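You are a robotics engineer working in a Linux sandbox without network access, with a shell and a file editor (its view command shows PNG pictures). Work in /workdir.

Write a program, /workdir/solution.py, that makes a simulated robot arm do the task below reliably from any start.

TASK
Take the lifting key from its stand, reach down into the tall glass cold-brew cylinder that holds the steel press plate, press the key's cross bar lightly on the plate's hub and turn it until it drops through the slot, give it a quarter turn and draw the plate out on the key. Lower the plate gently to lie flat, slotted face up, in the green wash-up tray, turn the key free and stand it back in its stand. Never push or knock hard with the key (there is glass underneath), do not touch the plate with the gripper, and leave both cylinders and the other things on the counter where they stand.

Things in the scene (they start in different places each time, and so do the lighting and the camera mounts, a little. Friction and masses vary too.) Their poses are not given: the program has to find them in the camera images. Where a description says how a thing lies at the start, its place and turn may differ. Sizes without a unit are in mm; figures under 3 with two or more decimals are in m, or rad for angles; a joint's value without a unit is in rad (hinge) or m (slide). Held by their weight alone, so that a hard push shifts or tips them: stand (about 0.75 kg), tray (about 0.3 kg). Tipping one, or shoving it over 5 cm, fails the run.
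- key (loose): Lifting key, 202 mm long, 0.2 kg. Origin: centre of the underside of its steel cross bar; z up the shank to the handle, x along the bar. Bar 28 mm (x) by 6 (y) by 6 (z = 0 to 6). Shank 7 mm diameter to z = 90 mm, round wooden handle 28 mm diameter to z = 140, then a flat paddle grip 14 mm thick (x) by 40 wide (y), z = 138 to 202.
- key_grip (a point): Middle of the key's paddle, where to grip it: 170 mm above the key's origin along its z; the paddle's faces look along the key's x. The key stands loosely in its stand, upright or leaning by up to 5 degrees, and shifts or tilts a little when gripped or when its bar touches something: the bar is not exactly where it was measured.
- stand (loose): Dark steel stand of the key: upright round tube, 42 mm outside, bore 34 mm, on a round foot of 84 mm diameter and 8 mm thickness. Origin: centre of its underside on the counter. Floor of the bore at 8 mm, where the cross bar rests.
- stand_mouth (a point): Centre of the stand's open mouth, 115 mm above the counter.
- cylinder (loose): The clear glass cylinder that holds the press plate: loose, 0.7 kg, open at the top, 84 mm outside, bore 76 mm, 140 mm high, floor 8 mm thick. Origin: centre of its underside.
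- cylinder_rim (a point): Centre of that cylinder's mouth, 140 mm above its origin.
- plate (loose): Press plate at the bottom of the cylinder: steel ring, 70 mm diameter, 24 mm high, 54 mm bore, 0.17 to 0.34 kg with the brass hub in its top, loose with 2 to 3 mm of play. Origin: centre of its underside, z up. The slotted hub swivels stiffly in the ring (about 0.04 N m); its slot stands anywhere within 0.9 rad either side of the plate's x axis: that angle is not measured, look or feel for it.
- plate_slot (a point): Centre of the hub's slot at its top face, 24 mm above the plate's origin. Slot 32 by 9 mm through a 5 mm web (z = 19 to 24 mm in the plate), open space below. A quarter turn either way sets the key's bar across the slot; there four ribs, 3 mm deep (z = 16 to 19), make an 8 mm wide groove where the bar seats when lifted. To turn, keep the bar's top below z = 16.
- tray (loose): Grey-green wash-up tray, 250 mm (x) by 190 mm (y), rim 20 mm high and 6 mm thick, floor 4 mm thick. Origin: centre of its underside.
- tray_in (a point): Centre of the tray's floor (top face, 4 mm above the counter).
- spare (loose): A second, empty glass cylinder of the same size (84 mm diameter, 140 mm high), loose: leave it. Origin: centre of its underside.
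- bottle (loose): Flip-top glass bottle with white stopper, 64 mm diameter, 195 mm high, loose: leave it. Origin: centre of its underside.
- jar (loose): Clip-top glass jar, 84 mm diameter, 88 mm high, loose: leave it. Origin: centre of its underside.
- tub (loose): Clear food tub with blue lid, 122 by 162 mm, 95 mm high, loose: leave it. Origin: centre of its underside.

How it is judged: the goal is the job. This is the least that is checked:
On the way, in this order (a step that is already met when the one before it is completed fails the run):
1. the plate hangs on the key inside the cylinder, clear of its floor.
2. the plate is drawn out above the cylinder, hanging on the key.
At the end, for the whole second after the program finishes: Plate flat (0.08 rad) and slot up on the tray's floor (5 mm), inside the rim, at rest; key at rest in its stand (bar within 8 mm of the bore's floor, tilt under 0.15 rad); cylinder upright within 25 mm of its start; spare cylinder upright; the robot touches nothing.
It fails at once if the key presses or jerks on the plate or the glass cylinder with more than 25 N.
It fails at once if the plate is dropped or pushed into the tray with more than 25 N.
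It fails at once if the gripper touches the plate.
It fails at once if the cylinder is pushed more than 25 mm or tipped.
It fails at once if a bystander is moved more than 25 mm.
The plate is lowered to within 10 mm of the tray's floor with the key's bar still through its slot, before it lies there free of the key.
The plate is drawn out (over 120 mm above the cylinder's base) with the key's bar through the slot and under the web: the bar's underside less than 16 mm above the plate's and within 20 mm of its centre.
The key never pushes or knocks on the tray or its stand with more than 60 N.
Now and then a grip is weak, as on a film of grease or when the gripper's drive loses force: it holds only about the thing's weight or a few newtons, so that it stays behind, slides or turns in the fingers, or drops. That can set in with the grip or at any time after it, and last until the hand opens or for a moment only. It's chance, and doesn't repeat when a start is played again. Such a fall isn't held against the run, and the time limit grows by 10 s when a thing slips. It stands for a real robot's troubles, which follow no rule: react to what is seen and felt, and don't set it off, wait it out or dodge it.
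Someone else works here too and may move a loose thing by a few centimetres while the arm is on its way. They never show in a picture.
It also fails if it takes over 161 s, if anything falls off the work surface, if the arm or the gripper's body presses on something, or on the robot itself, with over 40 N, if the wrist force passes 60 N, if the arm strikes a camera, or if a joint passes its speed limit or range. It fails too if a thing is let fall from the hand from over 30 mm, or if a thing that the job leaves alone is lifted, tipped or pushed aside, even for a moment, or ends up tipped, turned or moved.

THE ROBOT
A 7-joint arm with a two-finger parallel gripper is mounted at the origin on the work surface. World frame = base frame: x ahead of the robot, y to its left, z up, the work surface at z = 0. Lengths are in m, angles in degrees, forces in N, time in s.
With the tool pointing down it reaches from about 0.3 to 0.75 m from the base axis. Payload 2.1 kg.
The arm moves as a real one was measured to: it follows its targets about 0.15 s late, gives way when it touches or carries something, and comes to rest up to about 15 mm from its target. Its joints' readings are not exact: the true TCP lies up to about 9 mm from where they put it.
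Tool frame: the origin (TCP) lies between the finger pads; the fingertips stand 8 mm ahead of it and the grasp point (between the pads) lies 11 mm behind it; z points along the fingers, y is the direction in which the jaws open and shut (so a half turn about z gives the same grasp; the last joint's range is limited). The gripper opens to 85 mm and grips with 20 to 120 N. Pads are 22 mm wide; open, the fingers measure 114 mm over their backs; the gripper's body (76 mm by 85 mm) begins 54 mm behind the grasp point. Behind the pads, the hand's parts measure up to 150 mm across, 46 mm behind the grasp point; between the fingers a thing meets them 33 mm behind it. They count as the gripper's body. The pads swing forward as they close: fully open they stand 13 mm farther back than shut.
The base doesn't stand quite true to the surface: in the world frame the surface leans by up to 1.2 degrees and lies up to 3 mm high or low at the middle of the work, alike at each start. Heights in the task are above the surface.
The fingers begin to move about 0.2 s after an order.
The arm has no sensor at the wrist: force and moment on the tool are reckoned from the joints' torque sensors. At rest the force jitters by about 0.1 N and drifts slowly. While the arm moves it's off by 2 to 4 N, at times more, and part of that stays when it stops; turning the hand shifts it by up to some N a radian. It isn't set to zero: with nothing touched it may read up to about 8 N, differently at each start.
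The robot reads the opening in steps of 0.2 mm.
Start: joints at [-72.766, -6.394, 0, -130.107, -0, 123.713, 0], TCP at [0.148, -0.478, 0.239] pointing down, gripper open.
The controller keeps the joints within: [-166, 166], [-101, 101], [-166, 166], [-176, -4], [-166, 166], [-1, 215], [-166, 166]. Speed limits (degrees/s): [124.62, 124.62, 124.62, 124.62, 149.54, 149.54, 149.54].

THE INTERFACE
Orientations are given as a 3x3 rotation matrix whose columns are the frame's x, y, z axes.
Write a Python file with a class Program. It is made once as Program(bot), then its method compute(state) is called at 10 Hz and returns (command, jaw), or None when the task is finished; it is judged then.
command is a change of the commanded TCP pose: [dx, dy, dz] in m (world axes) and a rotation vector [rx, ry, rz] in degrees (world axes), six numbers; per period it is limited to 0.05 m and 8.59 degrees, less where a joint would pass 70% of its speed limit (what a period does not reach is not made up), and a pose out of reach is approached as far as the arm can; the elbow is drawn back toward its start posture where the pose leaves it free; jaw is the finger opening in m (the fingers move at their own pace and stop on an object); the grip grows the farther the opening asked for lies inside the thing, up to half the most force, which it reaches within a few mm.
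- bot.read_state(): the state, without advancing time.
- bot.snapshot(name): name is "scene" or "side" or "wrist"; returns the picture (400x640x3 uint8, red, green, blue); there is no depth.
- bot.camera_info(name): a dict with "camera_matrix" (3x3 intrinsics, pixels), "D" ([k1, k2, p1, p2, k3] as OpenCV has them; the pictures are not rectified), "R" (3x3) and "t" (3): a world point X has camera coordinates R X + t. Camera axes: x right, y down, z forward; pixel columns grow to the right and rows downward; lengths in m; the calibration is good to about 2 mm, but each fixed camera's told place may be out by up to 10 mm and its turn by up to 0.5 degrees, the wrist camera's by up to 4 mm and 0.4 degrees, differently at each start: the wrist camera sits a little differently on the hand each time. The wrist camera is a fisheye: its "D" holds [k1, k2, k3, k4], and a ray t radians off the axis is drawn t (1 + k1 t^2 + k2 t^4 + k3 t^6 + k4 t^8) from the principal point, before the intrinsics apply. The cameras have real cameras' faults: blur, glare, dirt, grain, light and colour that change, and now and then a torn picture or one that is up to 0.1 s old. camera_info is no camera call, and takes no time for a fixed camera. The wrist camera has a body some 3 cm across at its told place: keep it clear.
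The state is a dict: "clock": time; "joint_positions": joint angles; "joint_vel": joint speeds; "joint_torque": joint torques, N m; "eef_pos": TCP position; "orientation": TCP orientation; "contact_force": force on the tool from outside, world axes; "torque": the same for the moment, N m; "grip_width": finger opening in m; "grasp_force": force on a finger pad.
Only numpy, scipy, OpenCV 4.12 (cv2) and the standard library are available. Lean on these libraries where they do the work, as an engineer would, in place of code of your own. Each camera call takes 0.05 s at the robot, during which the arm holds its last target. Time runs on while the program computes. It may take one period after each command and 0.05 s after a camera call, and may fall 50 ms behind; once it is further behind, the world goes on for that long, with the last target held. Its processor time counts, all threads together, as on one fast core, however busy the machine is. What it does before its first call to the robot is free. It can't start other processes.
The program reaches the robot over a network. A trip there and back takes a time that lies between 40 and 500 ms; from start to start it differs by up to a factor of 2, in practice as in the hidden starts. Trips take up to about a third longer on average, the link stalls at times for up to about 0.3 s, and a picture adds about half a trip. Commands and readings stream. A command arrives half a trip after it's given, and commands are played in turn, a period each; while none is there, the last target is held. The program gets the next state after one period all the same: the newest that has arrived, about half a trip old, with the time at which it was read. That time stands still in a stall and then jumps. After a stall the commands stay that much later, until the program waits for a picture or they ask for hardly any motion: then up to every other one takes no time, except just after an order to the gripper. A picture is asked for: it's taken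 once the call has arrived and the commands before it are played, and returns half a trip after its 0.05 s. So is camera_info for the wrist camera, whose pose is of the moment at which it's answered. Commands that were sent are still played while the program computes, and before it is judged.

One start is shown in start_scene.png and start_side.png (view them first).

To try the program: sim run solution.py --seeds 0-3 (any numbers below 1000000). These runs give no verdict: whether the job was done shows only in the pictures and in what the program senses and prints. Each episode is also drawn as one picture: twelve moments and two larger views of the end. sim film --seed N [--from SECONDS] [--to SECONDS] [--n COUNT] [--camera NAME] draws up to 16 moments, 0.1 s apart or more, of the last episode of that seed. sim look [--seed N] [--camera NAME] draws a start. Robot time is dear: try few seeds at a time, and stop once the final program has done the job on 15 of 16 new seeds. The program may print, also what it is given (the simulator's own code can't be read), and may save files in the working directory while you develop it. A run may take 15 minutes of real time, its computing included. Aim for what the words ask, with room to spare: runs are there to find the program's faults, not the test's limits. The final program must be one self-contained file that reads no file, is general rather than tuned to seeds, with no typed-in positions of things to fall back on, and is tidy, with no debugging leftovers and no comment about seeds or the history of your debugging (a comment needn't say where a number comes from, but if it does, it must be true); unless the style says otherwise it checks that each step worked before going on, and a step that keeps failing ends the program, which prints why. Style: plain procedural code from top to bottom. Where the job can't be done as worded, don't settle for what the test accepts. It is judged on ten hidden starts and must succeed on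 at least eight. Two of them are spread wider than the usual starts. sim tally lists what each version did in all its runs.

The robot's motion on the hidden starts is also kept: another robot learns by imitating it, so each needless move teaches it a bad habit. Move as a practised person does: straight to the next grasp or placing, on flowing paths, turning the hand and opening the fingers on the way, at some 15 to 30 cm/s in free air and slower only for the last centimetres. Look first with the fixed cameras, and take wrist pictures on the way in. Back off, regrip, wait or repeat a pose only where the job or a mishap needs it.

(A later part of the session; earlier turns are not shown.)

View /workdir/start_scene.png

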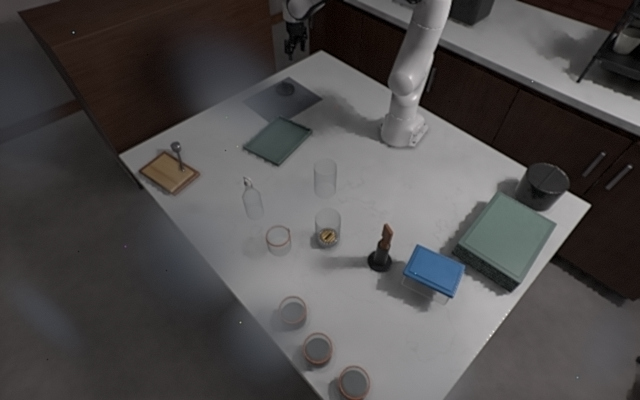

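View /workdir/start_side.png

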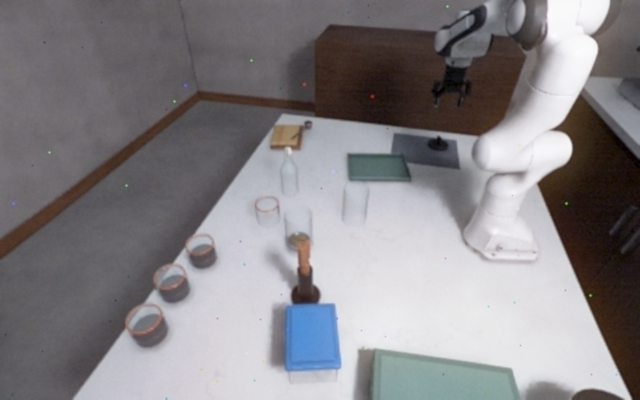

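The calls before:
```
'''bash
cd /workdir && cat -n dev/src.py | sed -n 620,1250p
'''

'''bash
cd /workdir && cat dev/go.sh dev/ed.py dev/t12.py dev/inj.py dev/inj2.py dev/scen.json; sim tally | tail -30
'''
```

```text
   620	    for _ in range(25):
   621	        before = arm.state
   622	        yield from hold(arm, 1)
   623	        span = arm.state["clock"] - before["clock"]
   624	        moved = np.linalg.norm(twist(tool(arm.state) @ HAND, tool(before) @ HAND) * [1, 1, 1, 0.1, 0.1, 0.1])
   625	        if arm.state["clock"] >= ready and moved < 0.004 * span:
   626	            return
   627	
   628	
   629	def anchor(arm):
   630	    """At rest and free of contact, make the measured pose the start of the next move."""
   631	    J, K = jacobian_and_stiffness(arm.state)
   632	    arm.aim, arm.trim, arm.past = where(arm), np.zeros(4), []
   633	    arm.load = K @ np.linalg.pinv(J) @ twist(arm.sent, tool(arm.state)) - FRICTION * arm.drag
   634	
   635	
   636	def add_weight(arm, newtons):
   637	    arm.load = arm.load + newtons * jacobian_and_stiffness(arm.state)[0][2]
   638	
   639	
   640	def wait_for(arm, done, seconds, free=False):
   641	    """Stay at the aim, under feedback, until done(measured pose) holds. Returns whether it did."""
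   642	    for _ in range(round(10 * (seconds + arm.trip))):
   643	        if done(where(arm)):
   644	            return True
   645	        yield from step(arm, arm.aim, free)
   646	    return False
   647	
   648	
   649	def home_in(arm, direction, tolerance):
   650	    """Wait until the bar has come to the aim's height and yaw, and to within tolerance along a level direction."""
   651	    def there(here):
   652	        miss = np.abs(here - arm.aim)
   653	        return abs((here - arm.aim)[:2] @ direction) < tolerance and miss[2] < 0.001 + tolerance and miss[3] < 0.025
   654	
   655	    yield from wait_for(arm, there, 2.5, free=True)
   656	
   657	
   658	def feel_down(arm, target, speed, via=(), unloading=0.0):
   659	    """Go down to target, and on in small steps, until the bar rests on something. Returns its height.
   660	
   661	    unloading is a weight that leaves the key on the way and is not to be taken for the touch."""
   662	    for _ in range(6):
   663	        yield from glide(arm, *via, (target, speed), blend=0.005)
   664	        yield from settle(arm)
   665	        note(arm, "feel", where(arm) - arm.aim, arm.state["contact_force"][2] - arm.calm)
   666	        held_up, push = where(arm)[2] - arm.aim[2], arm.state["contact_force"][2] - arm.calm
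   667	        if held_up > 0.0025 + 0.0007 * unloading or (held_up > 0.0015 and push > 3.5 + unloading):
   668	            return where(arm)[2]
   669	        target, via = target - [0, 0, 0.004, 0, 0, 0], ()
   670	    raise Mishap("the bar finds nothing to rest on")
   671	
   672	
   673	def open_hand(arm, width):
   674	    arm.holding, arm.weak, arm.jaw = False, False, width
   675	    for _ in range(25):
   676	        if arm.state["grip_width"] > 0.028:
   677	            break
   678	        yield from hold(arm, 1)
   679	    if arm.measured:
   680	        arm.across = arm.key * [1, 0, 0, 0, 0, 1]    # across the pads, every grip is like the last
   681	    arm.key, arm.measured = np.zeros(6), False
   682	    anchor(arm)
   683	
   684	
   685	def close_hand(arm, key):
   686	    """Grip the key, which stands at the given pose."""
   687	    arm.jaw = 0.0
   688	    for _ in range(22):
   689	        yield from hold(arm, 1)
   690	        if arm.state["grasp_force"] > 30 or arm.state["grip_width"] < 0.009:
   691	            break
   692	    note(arm, "grip", where(arm) - key, arm.state["grip_width"], arm.state["grasp_force"])
   693	    if not (0.009 < arm.state["grip_width"] < 0.018 and arm.state["grasp_force"] > 30):
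   694	        raise Mishap("no firm grip on the paddle")
   695	    arm.key, arm.holding = arm.across + pose([0, 0], key[2] - where(arm)[2]), True
   696	    anchor(arm)
   697	
   698	
   699	def picture(arm):
   700	    yield from hold(arm, 3)
   701	    image = arm.bot.snapshot("wrist")
   702	    arm.state = arm.bot.read_state()
   703	    hand = tool(arm.state) @ HAND
   704	    world = arm.mount @ np.linalg.inv(hand)
   705	    view = develop(image, dict(arm.lens, R=world[:3, :3], t=world[:3, 3]),
   706	                   level_grid(np.r_[hand[:2, 3] - 0.08 * hand[:2, 1], 0], 0.2, 0.01))
   707	    view.hand, view.hand_cam = hand, dict(arm.lens, R=arm.mount[:3, :3], t=arm.mount[:3, 3])
   708	    return view
   709	
   710	
   711	def measure_key(arm, view, with_bar):
   712	    """Bring the key's pose in the hand up to date, if the picture allows. A key that has moved marks the grip as weak."""
   713	    unmoved = arm.measured and see_key_unmoved(view, arm.key)
   714	    if unmoved and not with_bar:
   715	        return True
   716	    if unmoved:
   717	        key, match = see_bar(view, arm.key)
   718	        note(arm, "bar", key - arm.key, match)
   719	        if match > 0.7:
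   720	            arm.weak |= abs(key[1] - arm.key[1]) > 0.0025
   721	            arm.key = key
   722	            return True
   723	    play = 0 if arm.measured or arm.across.any() else 0.005
   724	    key, match = see_key_in_hand(view, arm.key, with_bar, [0], np.arange(-12, 13) / 1000, play)
   725	    note(arm, "in hand", key, match)
   726	    if not unmoved and (arm.measured or match < 0.72):
   727	        slid, better = see_key_in_hand(view, arm.key, with_bar, np.arange(-36, 13, 6) / 1000, np.arange(-30, 31, 2) / 1000, play)
   728	        note(arm, "slid?", slid, better)
   729	        if not arm.measured and abs(slid[2] - arm.key[2]) < 0.009:
   730	            # A first picture tells so small a slide less well than the grip did.
   731	            slid, better = see_key_in_hand(view, slid, with_bar, [arm.key[2] - slid[2]], np.arange(-3, 4) / 1000, 0)
   732	        if better > max(0.68, match + 0.08):
   733	            key, match = slid, better
   734	    if match < (0.72 if unmoved else 0.55):
   735	        return unmoved
   736	    shift = key[:3] - arm.key[:3]
   737	    moved = np.linalg.norm(shift) > 0.0035 if arm.measured else abs(shift[2]) > 0.008
   738	    if moved or with_bar or not arm.measured:
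   739	        arm.key, arm.measured, arm.weak = key, True, arm.weak or moved
   740	    return True
   741	
   742	
   743	def look(arm, what, see, *args, bar_shows=True, tries=3):
   744	    """Take wrist pictures until see(view, *args) finds its thing. Returns the view and what was found."""
   745	    for _ in range(tries):
   746	        view = yield from picture(arm)
   747	        if arm.holding and not measure_key(arm, view, bar_shows):
   748	            continue
   749	        key = pose_of(view.hand @ matrix(arm.key), 0)
   750	        view.covers = [(GRIPPER, pose_of(view.hand, 0))]
   751	        blank_hand(view)
   752	        view.covers += [(part, key) for part in [SHANK, HANDLE] + [BAR] * bar_shows if arm.holding]
   753	        *found, seen = see(view, *args)
   754	        note(arm, what, *found, seen, "err", where(arm) - arm.aim)
   755	        if seen:
   756	            arm.state = arm.bot.read_state()
   757	            return view, *found
   758	    raise Unseen(f"cannot make out {what}")
   759	
   760	
   761	def resume(arm):
   762	    """After a picture taken free of contact, get ready to move on."""
   763	    yield from settle(arm, played=True)
   764	    anchor(arm)
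   765	    arm.calm = arm.state["contact_force"][2]
   766	
   767	
   768	def easy_yaw(xy):
   769	    """The yaw at which the last joint is in the middle of its range."""
   770	    return np.arctan2(xy[1], xy[0]) - QUARTER
   771	
   772	
   773	def within_turn(yaw, xy, room):
   774	    return np.clip(yaw, easy_yaw(xy) - room, easy_yaw(xy) + room)
   775	
   776	
   777	def carry_pose(xy, yaw):
   778	    """At carrying height, or as high as the arm reaches there."""
   779	    rise = np.sqrt(max(0.705 ** 2 - (np.hypot(*xy[:2]) - 0.088) ** 2, 0.07))
   780	    return pose(xy, min(CARRY_HEIGHT, rise - 0.106), yaw)
   781	
   782	
   783	# ---------------------------------------------------------------- the job
   784	
   785	def survey(bot):
   786	    for _ in range(3):
   787	        site, scores = see_site(fixed_views(bot))
   788	        if np.all(scores > [0.25, 0.08, 0.3]):
   789	            site.cylinder, site.nudge, site.way = site.hub, np.zeros(6), 1
   790	            site.misses = site.searches = site.regrips = 0
   791	            site.taken = site.sighted = site.through = site.hooked = site.washed = site.returned = False
   792	            return site
   793	    raise Failed("the fixed cameras do not show the stand, the plate and the tray")
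   794	
   795	
   796	def take_key_from_stand(arm, site):
   797	    yaw = nearest(site.key_yaw, easy_yaw(site.stand))
   798	    over = pose(site.stand, 0.075, yaw) + site.nudge
   799	    if distance(arm.aim, site.stand) > 0.1:
   800	        middle = (arm.aim + pose(site.stand, 0.15, yaw)) / 2
   801	        middle[:2] *= max(1, 0.42 / np.hypot(*middle[:2]))
   802	        yield from glide(arm, (middle, FAST), (over, FAST), blend=0.25)
   803	    else:
   804	        yield from glide(arm, (pose(arm.aim, 0.075, arm.aim[3]), 0.2), (over, 0.2), blend=0.01)
   805	    _, site.stand, key = yield from look(arm, "the key in its stand", see_key_in_stand, site.stand)
   806	    overshoot = (where(arm) - arm.aim)[:2]
   807	    yield from resume(arm)
   808	    arm.trim[:2] = 0.7 * overshoot    # most of it fades as the elbow settles after the long swing
   809	    site.hub[4:] = site.stand[4:]
   810	    site.key_yaw = key[3] = nearest(key[3], arm.aim[3])
   811	    yield from glide(arm, (above(key, 0.055, key[3]), 0.15), (above(key, 0.0015, key[3]), 0.1), blend=0.012)
   812	    yield from close_hand(arm, key)
   813	
   814	
   815	def take_key_from_plate(arm, site, hub):
   816	    """Pick up a key that slipped out of the fingers and was left on the plate."""
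   817	    yaw = within_turn(arm.aim[3], hub, 1.6)
   818	    over = pose(hub[:2] + 0.03 * along(yaw + QUARTER), 0.11, yaw)
   819	    yield from glide(arm, (pose(arm.aim, max(arm.aim[2], 0.11), arm.aim[3]), 0.2), (over, FAST), blend=0.02)
   820	    _, site.hub, key = yield from look(arm, "the key on the plate", see_key_on_plate, hub, site.through, tries=2)
   821	    yield from resume(arm)
   822	    if np.hypot(*key[4:]) > 0.9:
   823	        raise Failed("the key has fallen over")
   824	    key[3] = nearest(key[3], easy_yaw(key) + 0.3 * np.sign(yaw - easy_yaw(key)))
   825	    yield from glide(arm, (above(key, 0.08, key[3]), 0.2), (above(key, 0.0015, key[3]), 0.08), blend=0.015)
   826	    yield from close_hand(arm, key)
   827	    site.washed = distance(site.hub, site.tray) < 0.1
   828	    arm.weak = site.through    # the bar is out of sight, and the groove cannot be found without seeing it
   829	    site.way = np.sign(easy_yaw(key) - key[3])
   830	    yield from glide(arm, (pose(site.hub, key[2] + (0.003 if site.through else 0.02), key[3], site.hub[4:]), 0.05))
   831	
   832	
   833	def take_key(arm, site):
   834	    """Take the key from its stand or, after a slip, from the nearest of the places where it may have stayed."""
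   835	    here, plates = where(arm), []
   836	    if site.taken:
   837	        plates.append(site.hub if site.washed else site.cylinder)
   838	    if site.hooked:
   839	        plates.append(pose(here if distance(here, site.tray) < 0.06 else site.tray, site.hub[2] - BORE_FLOOR + TRAY_FLOOR, 0, site.hub[4:]))
   840	    site.sighted = False
   841	    yield from open_hand(arm, OPEN)
   842	    for spot in sorted(plates if site.through else [site.stand] + plates, key=lambda p: distance(p, here)):
   843	        with suppress(Unseen):
   844	            yield from take_key_from_stand(arm, site) if spot is site.stand else take_key_from_plate(arm, site, spot)
   845	            site.taken, site.hooked = True, False
   846	            return
   847	    site.searches += 1
   848	    raise (Failed if site.searches > 2 else Unseen)("the key stands neither in its stand nor on the plate")
   849	
   850	
   851	def way_up(arm, site):
   852	    """Legs that take the key straight up, out of whatever it is in, to carrying height."""
   853	    yaw = arm.aim[3]
   854	    legs = []
   855	    if distance(arm.aim, site.stand) < 0.025 and arm.aim[2] < MOUTH:
   856	        legs = [(above(site.stand, height, yaw), speed) for height, speed in ((0.05, 0.1), (0.135, 0.2)) if height > arm.aim[2]]
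   857	    elif arm.aim[2] < 0.15:
   858	        legs = [(pose(above(arm.aim, 0.1 - arm.aim[2], yaw), 0.16, yaw, arm.aim[4:]), 0.18)]
   859	    return legs + [(carry_pose(legs[-1][0] if legs else arm.aim, yaw), FAST)]
   860	
   861	
   862	def check_grip(arm, site):
   863	    """Before the plate is lifted, a grip that has proved weak is worth renewing."""
   864	    if arm.weak and site.regrips < 2:
   865	        anchor(arm)
   866	        raise Mishap("the key moves in the fingers")
   867	
   868	
   869	def go_to_cylinder(arm, site):
   870	    """Stop above the rim, a little to one side so that the bar shows against a plain background."""
   871	    yaw = within_turn(arm.aim[3], site.hub, 2.2)
   872	    over = site.hub[:2] + 0.012 * along(yaw + QUARTER)
   873	    yield from glide(arm, *way_up(arm, site), (pose(over, 0.195, yaw, site.hub[4:]) + site.nudge, FAST), blend=0.05)
   874	    try:
   875	        _, site.hub = yield from look(arm, "the hub", see_hub, site.hub, 0.08, 0.01, QUARTER)
   876	    except Unseen:
   877	        site.hubs = np.roll(site.hubs, -1, axis=0)
   878	        site.hub[:2] = site.hubs[0]
   879	        raise
   880	    # The pads centre the key, so what is seen of an offset across them is the camera's own.
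   881	    site.hub[:2] -= arm.key[0] * along(yaw)
   882	    site.cylinder = site.hub
   883	    arm.mount = arm.mount @ matrix(pose([arm.key[0], 0], 0))
   884	    arm.key[0] = 0
   885	    check_grip(arm, site)
   886	    yield from resume(arm)
   887	
   888	
   889	def plan_turns(arm, site):
   890	    """The slot's yaw and the way to turn that need the least turning and keep the last joint in range."""
   891	    def effort(option):
   892	        slot, way = option
   893	        first, last = slot - ASKEW * way, slot + QUARTER * way
   894	        easy = easy_yaw(site.hub)
   895	        return abs(first - arm.aim[3]) + 0.3 * abs(last - easy) + 10 * (max(abs(first - easy), abs(last - easy)) > 2.2)
   896	
   897	    return min([(nearest(site.hub[3], arm.aim[3]) + k * np.pi, way) for k in (-1, 0, 1) for way in (-1, 1)], key=effort)
   898	
   899	
   900	def insert_key(arm, site):
   901	    """Set the bar on the hub, askew to the slot, and turn it under light pressure until it drops."""
   902	    site.hub[3], site.way = plan_turns(arm, site)
   903	    askew = site.hub[3] - ASKEW * site.way
   904	    # Stop a little to the side away from the camera, where the bar leaves the slot uncovered.
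   905	    legs = [(above(site.hub, 0.035, askew) + pose(0.004 * along(askew + QUARTER), 0), 0.2)]
   906	    if arm.aim[2] > site.hub[2] + 0.125:
   907	        legs.insert(0, (above(site.hub, 0.125, arm.aim[3] + (askew - arm.aim[3]) / 4), 0.2))
   908	    yield from glide(arm, *legs, blend=0.02)
   909	    site.sighted = False
   910	    view, site.hub = yield from look(arm, "the hub", see_hub, site.hub, 0.04, 0.003)
   911	    site.sighted = True
   912	    check_grip(arm, site)
   913	    yield from resume(arm)
   914	    hub, lean = site.hub, arm.aim[4:]
   915	    landing = wrist_turned(arm, pose(hub, hub[2], hub[3], lean), -ASKEW * site.way)
   916	    top = yield from feel_down(arm, landing - pose([0, 0], 0.0045), 0.035, [(landing + pose([0, 0], 0.015), 0.07)])
   917	    if abs(top - hub[2]) > 0.007:
   918	        raise Mishap("the bar does not rest at the hub's height")
   919	    site.hub = hub = see_hub(view, pose(hub, top, hub[3], hub[4:]), 0.01)[0]
   920	    in_line = pose(hub, min(arm.aim[2], top - 0.0045), hub[3], lean)
   921	    arm.drag[5] = 0    # without its lead the sixth joint stays put when the bar starts to slide
   922	    yield from glide(arm, (wrist_turned(arm, in_line, -0.12 * site.way), 0.1), (wrist_turned(arm, in_line, 0.07 * site.way), 0.055),
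   923	                     blend=0.001, still=True)
   924	    site.through = yield from wait_for(arm, lambda here: here[2] < top - 0.0018, 1.8)
   925	    note(arm, "dropped", site.through, where(arm) - arm.aim, arm.state["contact_force"][2] - arm.calm, top - landing[2])
   926	    if not site.through:
   927	        site.misses += 1
   928	        raise Mishap("the bar does not drop through the slot")
   929	
   930	
   931	def check_through(arm, site):
   932	    """With the key lowered and just measured, make sure that the bar is not held up on top of the hub."""
   933	    if where(arm)[2] > site.hub[2] - 0.007:
   934	        anchor(arm)
   935	        site.through, site.misses = False, site.misses + 1
   936	        raise Mishap("the bar is not through the slot")
   937	
   938	
   939	def lower_through_slot(arm, site):
   940	    """After a lift that did not do, go back down as far as the slot. Returns whether the bar is still in it."""
   941	    hub = site.hub
   942	    if arm.aim[2] > hub[2] - 0.004:
   943	        yield from glide(arm, (pose(hub, hub[2] - 0.0065, arm.aim[3], arm.aim[4:]), 0.04))
   944	        site.through = yield from wait_for(arm, lambda here: here[2] < hub[2] - 0.003, 1.0)
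   945	    return site.through
   946	
   947	
   948	def turn_under_web(arm, site, yaw):
   949	    """Turn the bar just clear of the floor below the web and look at the hub. Returns the spot under its slot's middle.
   950	
   951	    The way down is slow, in case the bar is not in the slot after all."""
   952	    hub, lean = site.hub, arm.aim[4:]
   953	    floor = hub[2] - HUB_TOP
   954	    try:
   955	        yield from glide(arm, (pose(hub, floor + 0.003, arm.aim[3], lean), 0.016), guard=6.5)
   956	    except Blocked:
   957	        measure_key(arm, (yield from picture(arm)), False)
   958	        check_through(arm, site)
   959	        raise
   960	    yield from glide(arm, (pose(hub, floor + 0.004, yaw, lean), 0.22), free=True)
   961	    _, site.hub = yield from look(arm, "the slot", see_hub, hub, 0.03, 0.0001, QUARTER, bar_shows=False)
   962	    check_through(arm, site)
   963	    yield from resume(arm)
   964	    note(arm, "miss along/across", (site.hub - arm.aim)[:2] @ along(site.hub[3]) * 1000, (site.hub - arm.aim)[:2] @ along(site.hub[3] + QUARTER) * 1000, np.degrees(site.hub - arm.aim)[3])
   965	    if abs(site.hub[3] - hub[3]) > 0.6:
   966	        site.hub[2] -= 0.004
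   967	        raise Mishap("the hub has turned with the key")
   968	    # Across the slot the shank has a millimetre of play; more would only push the plate about.
   969	    spot, across = place(-0.008 * UP, site.hub)[:2], along(site.hub[3] + QUARTER)
   970	    off = (spot - arm.aim[:2]) @ across
   971	    return spot - (off - np.clip(off, -0.0008, 0.0008)) * across
   972	
   973	
   974	def next_yaw(arm, site, yaw):
   975	    """The yaw, give or take half turns, that comes next in the way of turning and that the last joint can reach."""
   976	    yaw = nearest(yaw, arm.aim[3] + 0.5 * site.way)
   977	    return nearest(yaw, easy_yaw(site.hub)) if abs(yaw - easy_yaw(site.hub)) > 2.5 else yaw
   978	
   979	
   980	def see_plate_lifted(view, hub, arm):
   981	    """After a lift of the bar: whether the plate is resting, hanging level or askew, and the hub's pose."""
   982	    resting, seen = see_hub(view, hub, 0.03, 0.01)
   983	    if seen and abs(resting[2] - hub[2]) < 0.01:
   984	        return "resting", resting, True
   985	    hanging, seen = see_hub(view, above(where(arm), HANG, hub[3]), 0.03)
   986	    return "hanging" if seen else "askew", hanging, True
   987	
   988	
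   989	def hook_plate(arm, site):
   990	    """Give the key a quarter turn and raise the bar into the groove until the plate hangs on it."""
   991	    bias, stride = 0.0, 0.0
   992	    for _ in range(5):
   993	        if not (yield from lower_through_slot(arm, site)):
   994	            raise Mishap("the bar has come out of the slot")
   995	        spot = yield from turn_under_web(arm, site, next_yaw(arm, site, site.hub[3] + QUARTER))
   996	        check_grip(arm, site)
   997	        hub, lean = site.hub, arm.aim[4:]
   998	        floor, yaw = hub[2] - HUB_TOP, nearest(hub[3] + QUARTER, arm.aim[3])
   999	        slot = along(yaw + QUARTER)
  1000	        spot = spot + bias * slot
  1001	        yield from glide(arm, (pose(spot, floor + 0.0065, yaw, lean), 0.02), (pose(spot, floor + 0.0085, yaw, lean), 0.006),
  1002	                         blend=0.001, free=True)
  1003	        yield from home_in(arm, slot, 0.0004)
  1004	        note(arm, "homed", where(arm) - arm.aim, bias * 1000)
  1005	        yield from glide(arm, (pose(spot, floor + 0.0135, yaw, lean), 0.007), (pose(spot, floor + 0.035, yaw, lean), 0.05), blend=0.001)
  1006	        _, state, lifted = yield from look(arm, "the plate", see_plate_lifted, hub, arm, bar_shows=False)
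  1007	        check_grip(arm, site)
  1008	        off = (lifted - above(where(arm), HANG, 0))[:2] @ slot + bias
  1009	        note(arm, "off", off * 1000)
  1010	        if state == "hanging" and abs(off) < 0.0024:
  1011	            site.hooked = True
  1012	            yield from resume(arm)
  1013	            return
  1014	        # A plate that rides on the ribs slides away to the side on which its groove lies.
  1015	        stride = np.copysign(0.0006 if stride * off < 0 else 0.0011, off)
  1016	        bias += stride
  1017	    raise Failed("the bar does not seat in the groove")
  1018	
  1019	
  1020	def lay_plate(arm, site):
  1021	    """Draw the plate out, carry it to the tray and lower it until the bar feels the tray's floor."""
  1022	    counter = site.hub[2] - HUB_TOP - BORE_FLOOR
  1023	    yaw = within_turn(arm.aim[3], site.tray, 1.6)
  1024	    yield from glide(arm, *way_up(arm, site), (carry_pose(site.tray, yaw), FAST),
  1025	                     (pose(site.tray, counter + 0.065, yaw, site.hub[4:]) + site.nudge, FAST), blend=0.045)
  1026	    view, site.tray = yield from look(arm, "the tray", see_tray, pose(site.tray, counter, site.tray[3]), bar_shows=False)
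  1027	    hanging, _ = see_hub(view, above(where(arm), HANG, yaw + QUARTER), 0.03)
  1028	    note(arm, "hanging", hanging - where(arm))
  1029	    yield from resume(arm)
  1030	    spot = arm.aim if distance(arm.aim, site.tray) < 0.012 else site.tray
  1031	    floor, lean = counter + TRAY_FLOOR, arm.aim[4:]
  1032	    yield from feel_down(arm, pose(spot, floor - 0.009, yaw, lean), 0.035, [(pose(spot, floor + 0.035, yaw, lean), 0.12)],
  1033	                         max(PLATE_WEIGHT))
  1034	    add_weight(arm, -np.mean(PLATE_WEIGHT))
  1035	    site.hub = np.r_[where(arm)[:3] + HUB_TOP * UP, hanging[3], site.hub[4:]]
  1036	    site.hooked, site.washed = False, True
  1037	
  1038	
  1039	def free_key(arm, site):
  1040	    """Turn the bar back into line with the slot and lift it out."""
  1041	    site.way = np.sign(easy_yaw(site.hub) - arm.aim[3])
  1042	    for _ in range(4):
  1043	        lean, floor = arm.aim[4:], site.hub[2] - HUB_TOP
  1044	        if (yield from lower_through_slot(arm, site)):
  1045	            spot = yield from turn_under_web(arm, site, next_yaw(arm, site, site.hub[3]))
  1046	            yaw, lean = nearest(site.hub[3], arm.aim[3]), arm.aim[4:]
  1047	            yield from glide(arm, (pose(spot, floor + 0.006, yaw, lean), 0.025), (pose(spot, floor + 0.009, yaw, lean), 0.01),
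  1048	                             blend=0.001, free=True)
  1049	            yield from home_in(arm, along(yaw), 0.001)
  1050	            note(arm, "homed", where(arm) - arm.aim)
  1051	        raised = [pose(arm.aim, floor + height, arm.aim[3], lean) for height in (0.018, 0.04)]
  1052	        yield from glide(arm, (raised[0], 0.015), (raised[1], 0.06), blend=0.001)
  1053	        _, state, left = yield from look(arm, "the plate", see_plate_lifted, site.hub, arm)
  1054	        if state == "resting" and where(arm)[2] > site.hub[2]:
  1055	            site.through = False
  1056	            if site.washed and distance(left, site.tray) > 0.06:
  1057	                raise Failed("the plate does not lie within the tray")
  1058	            yield from resume(arm)
  1059	            return
  1060	    raise Failed("the bar does not come free of the plate")
  1061	
  1062	
  1063	def return_key(arm, site):
  1064	    """The bar goes in pointing away from the base: the arm holds its course best in that direction."""
  1065	    yaw = nearest(easy_yaw(site.stand) + QUARTER, within_turn(arm.aim[3], site.stand, 3))
  1066	    aside = 0.02 * along(yaw + QUARTER) - 0.025 * along(yaw)    # so that the tube stands out beyond its foot
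  1067	    over = pose(site.stand[:2] + aside, site.stand[2] + 0.17, yaw, site.stand[4:]) + site.nudge
  1068	    legs = way_up(arm, site)
  1069	    if distance(arm.aim, site.stand) > 0.05:
  1070	        legs.append((carry_pose(over, yaw), FAST))
  1071	    else:
  1072	        legs.pop()
  1073	    yield from glide(arm, *legs, (over, FAST), blend=0.06)
  1074	    site.key_yaw = yaw
  1075	    _, stand = yield from look(arm, "the stand", see_empty_stand, site.stand)
  1076	    yield from resume(arm)
  1077	    mouth, lean = place(MOUTH * UP, stand), arm.aim[4:]
  1078	    site.stand = stand = above(np.r_[mouth, 0, (stand[4:] + site.stand[4:]) / 2], -MOUTH, 0)
  1079	    yield from glide(arm, (pose(mouth, mouth[2] + 0.03, yaw, lean), 0.12), (pose(mouth, mouth[2] - 0.009, yaw, lean), 0.04), blend=0.01)
  1080	    inside = yield from wait_for(arm, lambda here: here[2] < mouth[2] - 0.004, 0.8)
  1081	    note(arm, "mouth", inside, where(arm) - arm.aim, arm.state["contact_force"][2] - arm.calm)
  1082	    if not inside:
  1083	        raise Mishap("the bar has met the stand's rim")
  1084	    # The key never hangs quite along the bore: centre the handle, as far as the bar has room.
  1085	    axis = (tool(arm.state) @ HAND @ matrix(arm.key))[:3, 2]
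  1086	    sideways = np.array([along(yaw), along(yaw + QUARTER)])
  1087	    shift = np.clip(sideways @ (matrix(stand)[:2, 2] - axis[:2]) * 0.09, [-0.0015, -0.004], [0.0015, 0.004]) @ sideways
  1088	    spots = [np.r_[place((BORE_FLOOR + height) * UP, stand) + np.r_[shift, 0], yaw, lean] for height in (0.03, -0.002)]
  1089	    yield from glide(arm, (spots[0], 0.1), (spots[1], 0.03), blend=0.005, guard=8)
  1090	    down = yield from wait_for(arm, lambda here: here[2] < stand[2] + BORE_FLOOR + 0.005, 0.8)
  1091	    note(arm, "floor", down, where(arm) - arm.aim, arm.state["contact_force"][2] - arm.calm)
  1092	    if not down:
  1093	        raise Mishap("the handle has met the stand's rim")
  1094	    yield from open_hand(arm, OPEN)
  1095	
  1096	
  1097	def leave_key(arm, site):
  1098	    yield from glide(arm, (above(arm.aim, max(0, site.stand[2] + 0.078 - arm.aim[2]), arm.aim[3]) + site.nudge, 0.2))
  1099	    yield from look(arm, "the key in its stand", see_key_in_stand, site.stand)
  1100	
  1101	
  1102	def renew_grip(arm, site):
  1103	    """Stand the key in its stand, the one place where it can be let go of, and take it again."""
  1104	    print("Taking a fresh grip at the stand.")
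  1105	    if site.through:
  1106	        yield from free_key(arm, site)
  1107	    site.sighted = False
  1108	    yield from return_key(arm, site)
  1109	    site.misses, site.regrips = 0, site.regrips + 1
  1110	    yield from take_key(arm, site)
  1111	
  1112	
  1113	def carry_on(arm, site):
  1114	    """Do what is left of the job."""
  1115	    if not arm.holding and not site.returned:
  1116	        yield from take_key(arm, site)
  1117	    if not site.washed:
  1118	        if not site.hooked and site.regrips < 2 and (arm.weak or site.misses >= 2):
  1119	            yield from renew_grip(arm, site)
  1120	        if not site.through:
  1121	            if not site.sighted:
  1122	                yield from go_to_cylinder(arm, site)
  1123	            yield from insert_key(arm, site)
  1124	        if not site.hooked:
  1125	            yield from hook_plate(arm, site)
  1126	        yield from lay_plate(arm, site)
  1127	    if site.through:
  1128	        yield from free_key(arm, site)
  1129	    if not site.returned:
  1130	        yield from return_key(arm, site)
  1131	        site.returned = True
  1132	    yield from leave_key(arm, site)
  1133	
  1134	
  1135	def job(bot):
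  1136	    arm = start_arm(bot)
  1137	    try:
  1138	        site = survey(bot)
  1139	        for mishaps in range(9):
  1140	            try:
  1141	                if mishaps:
  1142	                    yield from settle(arm)
  1143	                yield from carry_on(arm, site)
  1144	                print("Done.")
  1145	                return
  1146	            except Mishap as mishap:
  1147	                print(f"At {arm.state['clock']:.1f} s: {mishap}.")
  1148	                # What did not show is looked at from a little to one side next time.
  1149	                site.nudge = isinstance(mishap, Unseen) * pose(0.015 * along(2.4 * mishaps), 0, 0.3 * (-1) ** mishaps)
  1150	        raise Failed("too many mishaps")
  1151	    except Failed as reason:
  1152	        print(f"Stopped: {reason}.")
  1153	
  1154	
  1155	class Program:
  1156	    def __init__(self, bot):
  1157	        self.steps = job(bot)
  1158	        self.begun = False
  1159	
  1160	    def compute(self, state):
  1161	        begun, self.begun = self.begun, True
  1162	        try:
  1163	            return self.steps.send(state if begun else None)
  1164	        except StopIteration:
  1165	            return None
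```

```text
cd /workdir; grep -v '^ *note(' dev/src.py > solution.py; cat dev/src.py dev/rec.py $2 > dev/traced.py; sim run dev/traced.py --seeds $1 | grep -v 'drawn, pic' | tee -a dev/runs.log
import re
s=open('/workdir/dev/src.py').read()
def rep(a,b,n=1):
    global s
    assert s.count(a)>=1,a
    s=s.replace(a,b) if n==0 else s.replace(a,b,n)
def func(name,new):
    global s
    m=re.search(r'^def %s\(.*?(?=\n\n\n)'%name,s,re.S|re.M);assert m,name
    s=s[:m.start()]+new.strip('\n')+s[m.end():]
def save(): open('/workdir/dev/src.py','w').write(s)
import sys,time;sys.path.insert(0,'/workdir/dev')
from show import *
exec(open('/workdir/dev/re.txt').read())
np.set_printoptions(precision=2,suppress=True,linewidth=200)
for f in sys.argv[1:]:
    seen=set()
    for name,v,a,r in views(f):
        if name=='see_hub' and len(a)==3 and a[2]==0.01 and v.t not in seen:
            seen.add(v.t);key=v.covers[1][1];hub=a[0];bar=len(v.covers)==4
            g=above(key,HANG,hub[3]) if not bar else hub
            h,ok=see_hub(v,g,.03);u=along(h[3]);u=u*np.sign(u@along(key[3]+QUARTER)+bar*1e3)
            x,sh=fit(v.cam,lambda x:[(P,x,m,v.covers) for P,m in((HUB,v.yellow),(SLOT,-v.yellow))],h,[.005,.005,.002 if not bar else .01,.1,.2,.2],(3,2,2))
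            _,s0=fit(v.cam,lambda x:[(P,np.r_[x,h[4:]],m,v.covers) for P,m in((HUB,v.yellow),(SLOT,-v.yellow))],h[:4],[.005,.005,.0001,.1],(2,))
            print(f,'%.1f'%v.t,'FREE' if bar else 'hook',ok,s0,'off %.1f'%((h-g)[:2]@u*1e3),'dz %.1f'%((x-h)[2]*1e3),'tilt %.2f %.2f'%((x-h)[4:]@np.array([-u[1],u[0]]),(x-h)[4:]@u),sh)

import json as _js
def _pick():
    L=_js.load(open('/workdir/dev/scen.json'))
    for i,sc in enumerate(L):
        try: _os.close(_os.open('/workdir/dev/lock_%d'%i,_os.O_CREAT|_os.O_EXCL));return sc
        except FileExistsError: pass
_P2=Program
class Program:
    def __init__(s,bot):
        s.p=_P2(bot);s.fn,s.nth,s.delay,s.dur,s.jaw=_pick();s.n=None;print('SCENARIO',s.fn,s.nth,s.delay,s.dur,s.jaw)
        f=globals()[s.fn]
        def g(*a,**k):
            s.nth-=1
            if s.nth==0: s.n=0
            return f(*a,**k)
        globals()[s.fn]=g
    def compute(s,st):
        if s.n is not None and s.delay<=s.n<s.delay+s.dur+12 and st['grip_width']>0.009: st=dict(st,grasp_force=58.)
        r=s.p.compute(st)
        if s.n is not None and r is not None:
            s.n+=1
            if s.n==s.delay+1: print('inject at',st['clock'])
            if s.delay<s.n<=s.delay+s.dur and r[1]==0: r=(r[0],s.jaw)
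        return r

_cg=check_grip
def check_grip(arm,site,_n=[0]):
    _n[0]+=1
    if _n[0]==4 and _os.getpid()%2: arm.weak=True
    _cg(arm,site)
[["insert_key",1,10,6,0.0155],["lay_plate",1,1,8,0.0155],["wrist_turned",2,0,4,0.0142],["turn_under_web",2,25,3,0.0145]]
versions 1-3: 14 runs
version 4, dev/traced.py: 4 runs, on seeds 0-3; peak wrist force 61 N, highest fall 5 mm, largest shift of a thing to be left alone 69 mm
version 5, dev/traced.py: 4 runs, on seeds 0-3; peak wrist force 15 N, highest fall 40 mm, largest shift of a thing to be left alone 4 mm
version 6, dev/traced.py: 4 runs, on seeds 4-7; peak wrist force 19 N, highest fall 4 mm, largest shift of a thing to be left alone 3 mm
version 7, dev/traced.py: 4 runs, on seeds 4,8-10; peak wrist force 27 N, highest fall 99 mm, largest shift of a thing to be left alone 0 mm
version 8, dev/traced.py: 4 runs, on seeds 8,10-12; peak wrist force 12 N, highest fall 4 mm, largest shift of a thing to be left alone 4 mm
version 9, dev/traced.py: 4 runs, on seeds 9-12; peak wrist force 24 N, highest fall 75 mm, largest shift of a thing to be left alone 3 mm
version 10, dev/traced.py: 4 runs, on seeds 12-15; peak wrist force 6 N, highest fall 94 mm, largest shift of a thing to be left alone 2 mm
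version 11, dev/traced.py: 4 runs, on seeds 13-16; peak wrist force 10 N, highest fall 79 mm, largest shift of a thing to be left alone 11 mm
version 12, dev/traced.py: 4 runs, on seeds 13-14,16-17; peak wrist force 10 N, highest fall 4 mm, largest shift of a thing to be left alone 6 mm
version 13, dev/traced.py: 4 runs, on seeds 15,17-19; peak wrist force 10 N, highest fall 5 mm, largest shift of a thing to be left alone 6 mm
version 14, dev/traced.py: 4 runs, on seeds 18-21; peak wrist force 0 N, highest fall 0 mm, largest shift of a thing to be left alone 0 mm
version 15, dev/traced.py: 4 runs, on seeds 18-21; peak wrist force 10 N, highest fall 5 mm, largest shift of a thing to be left alone 3 mm
The program as it stands hasn't run.
```

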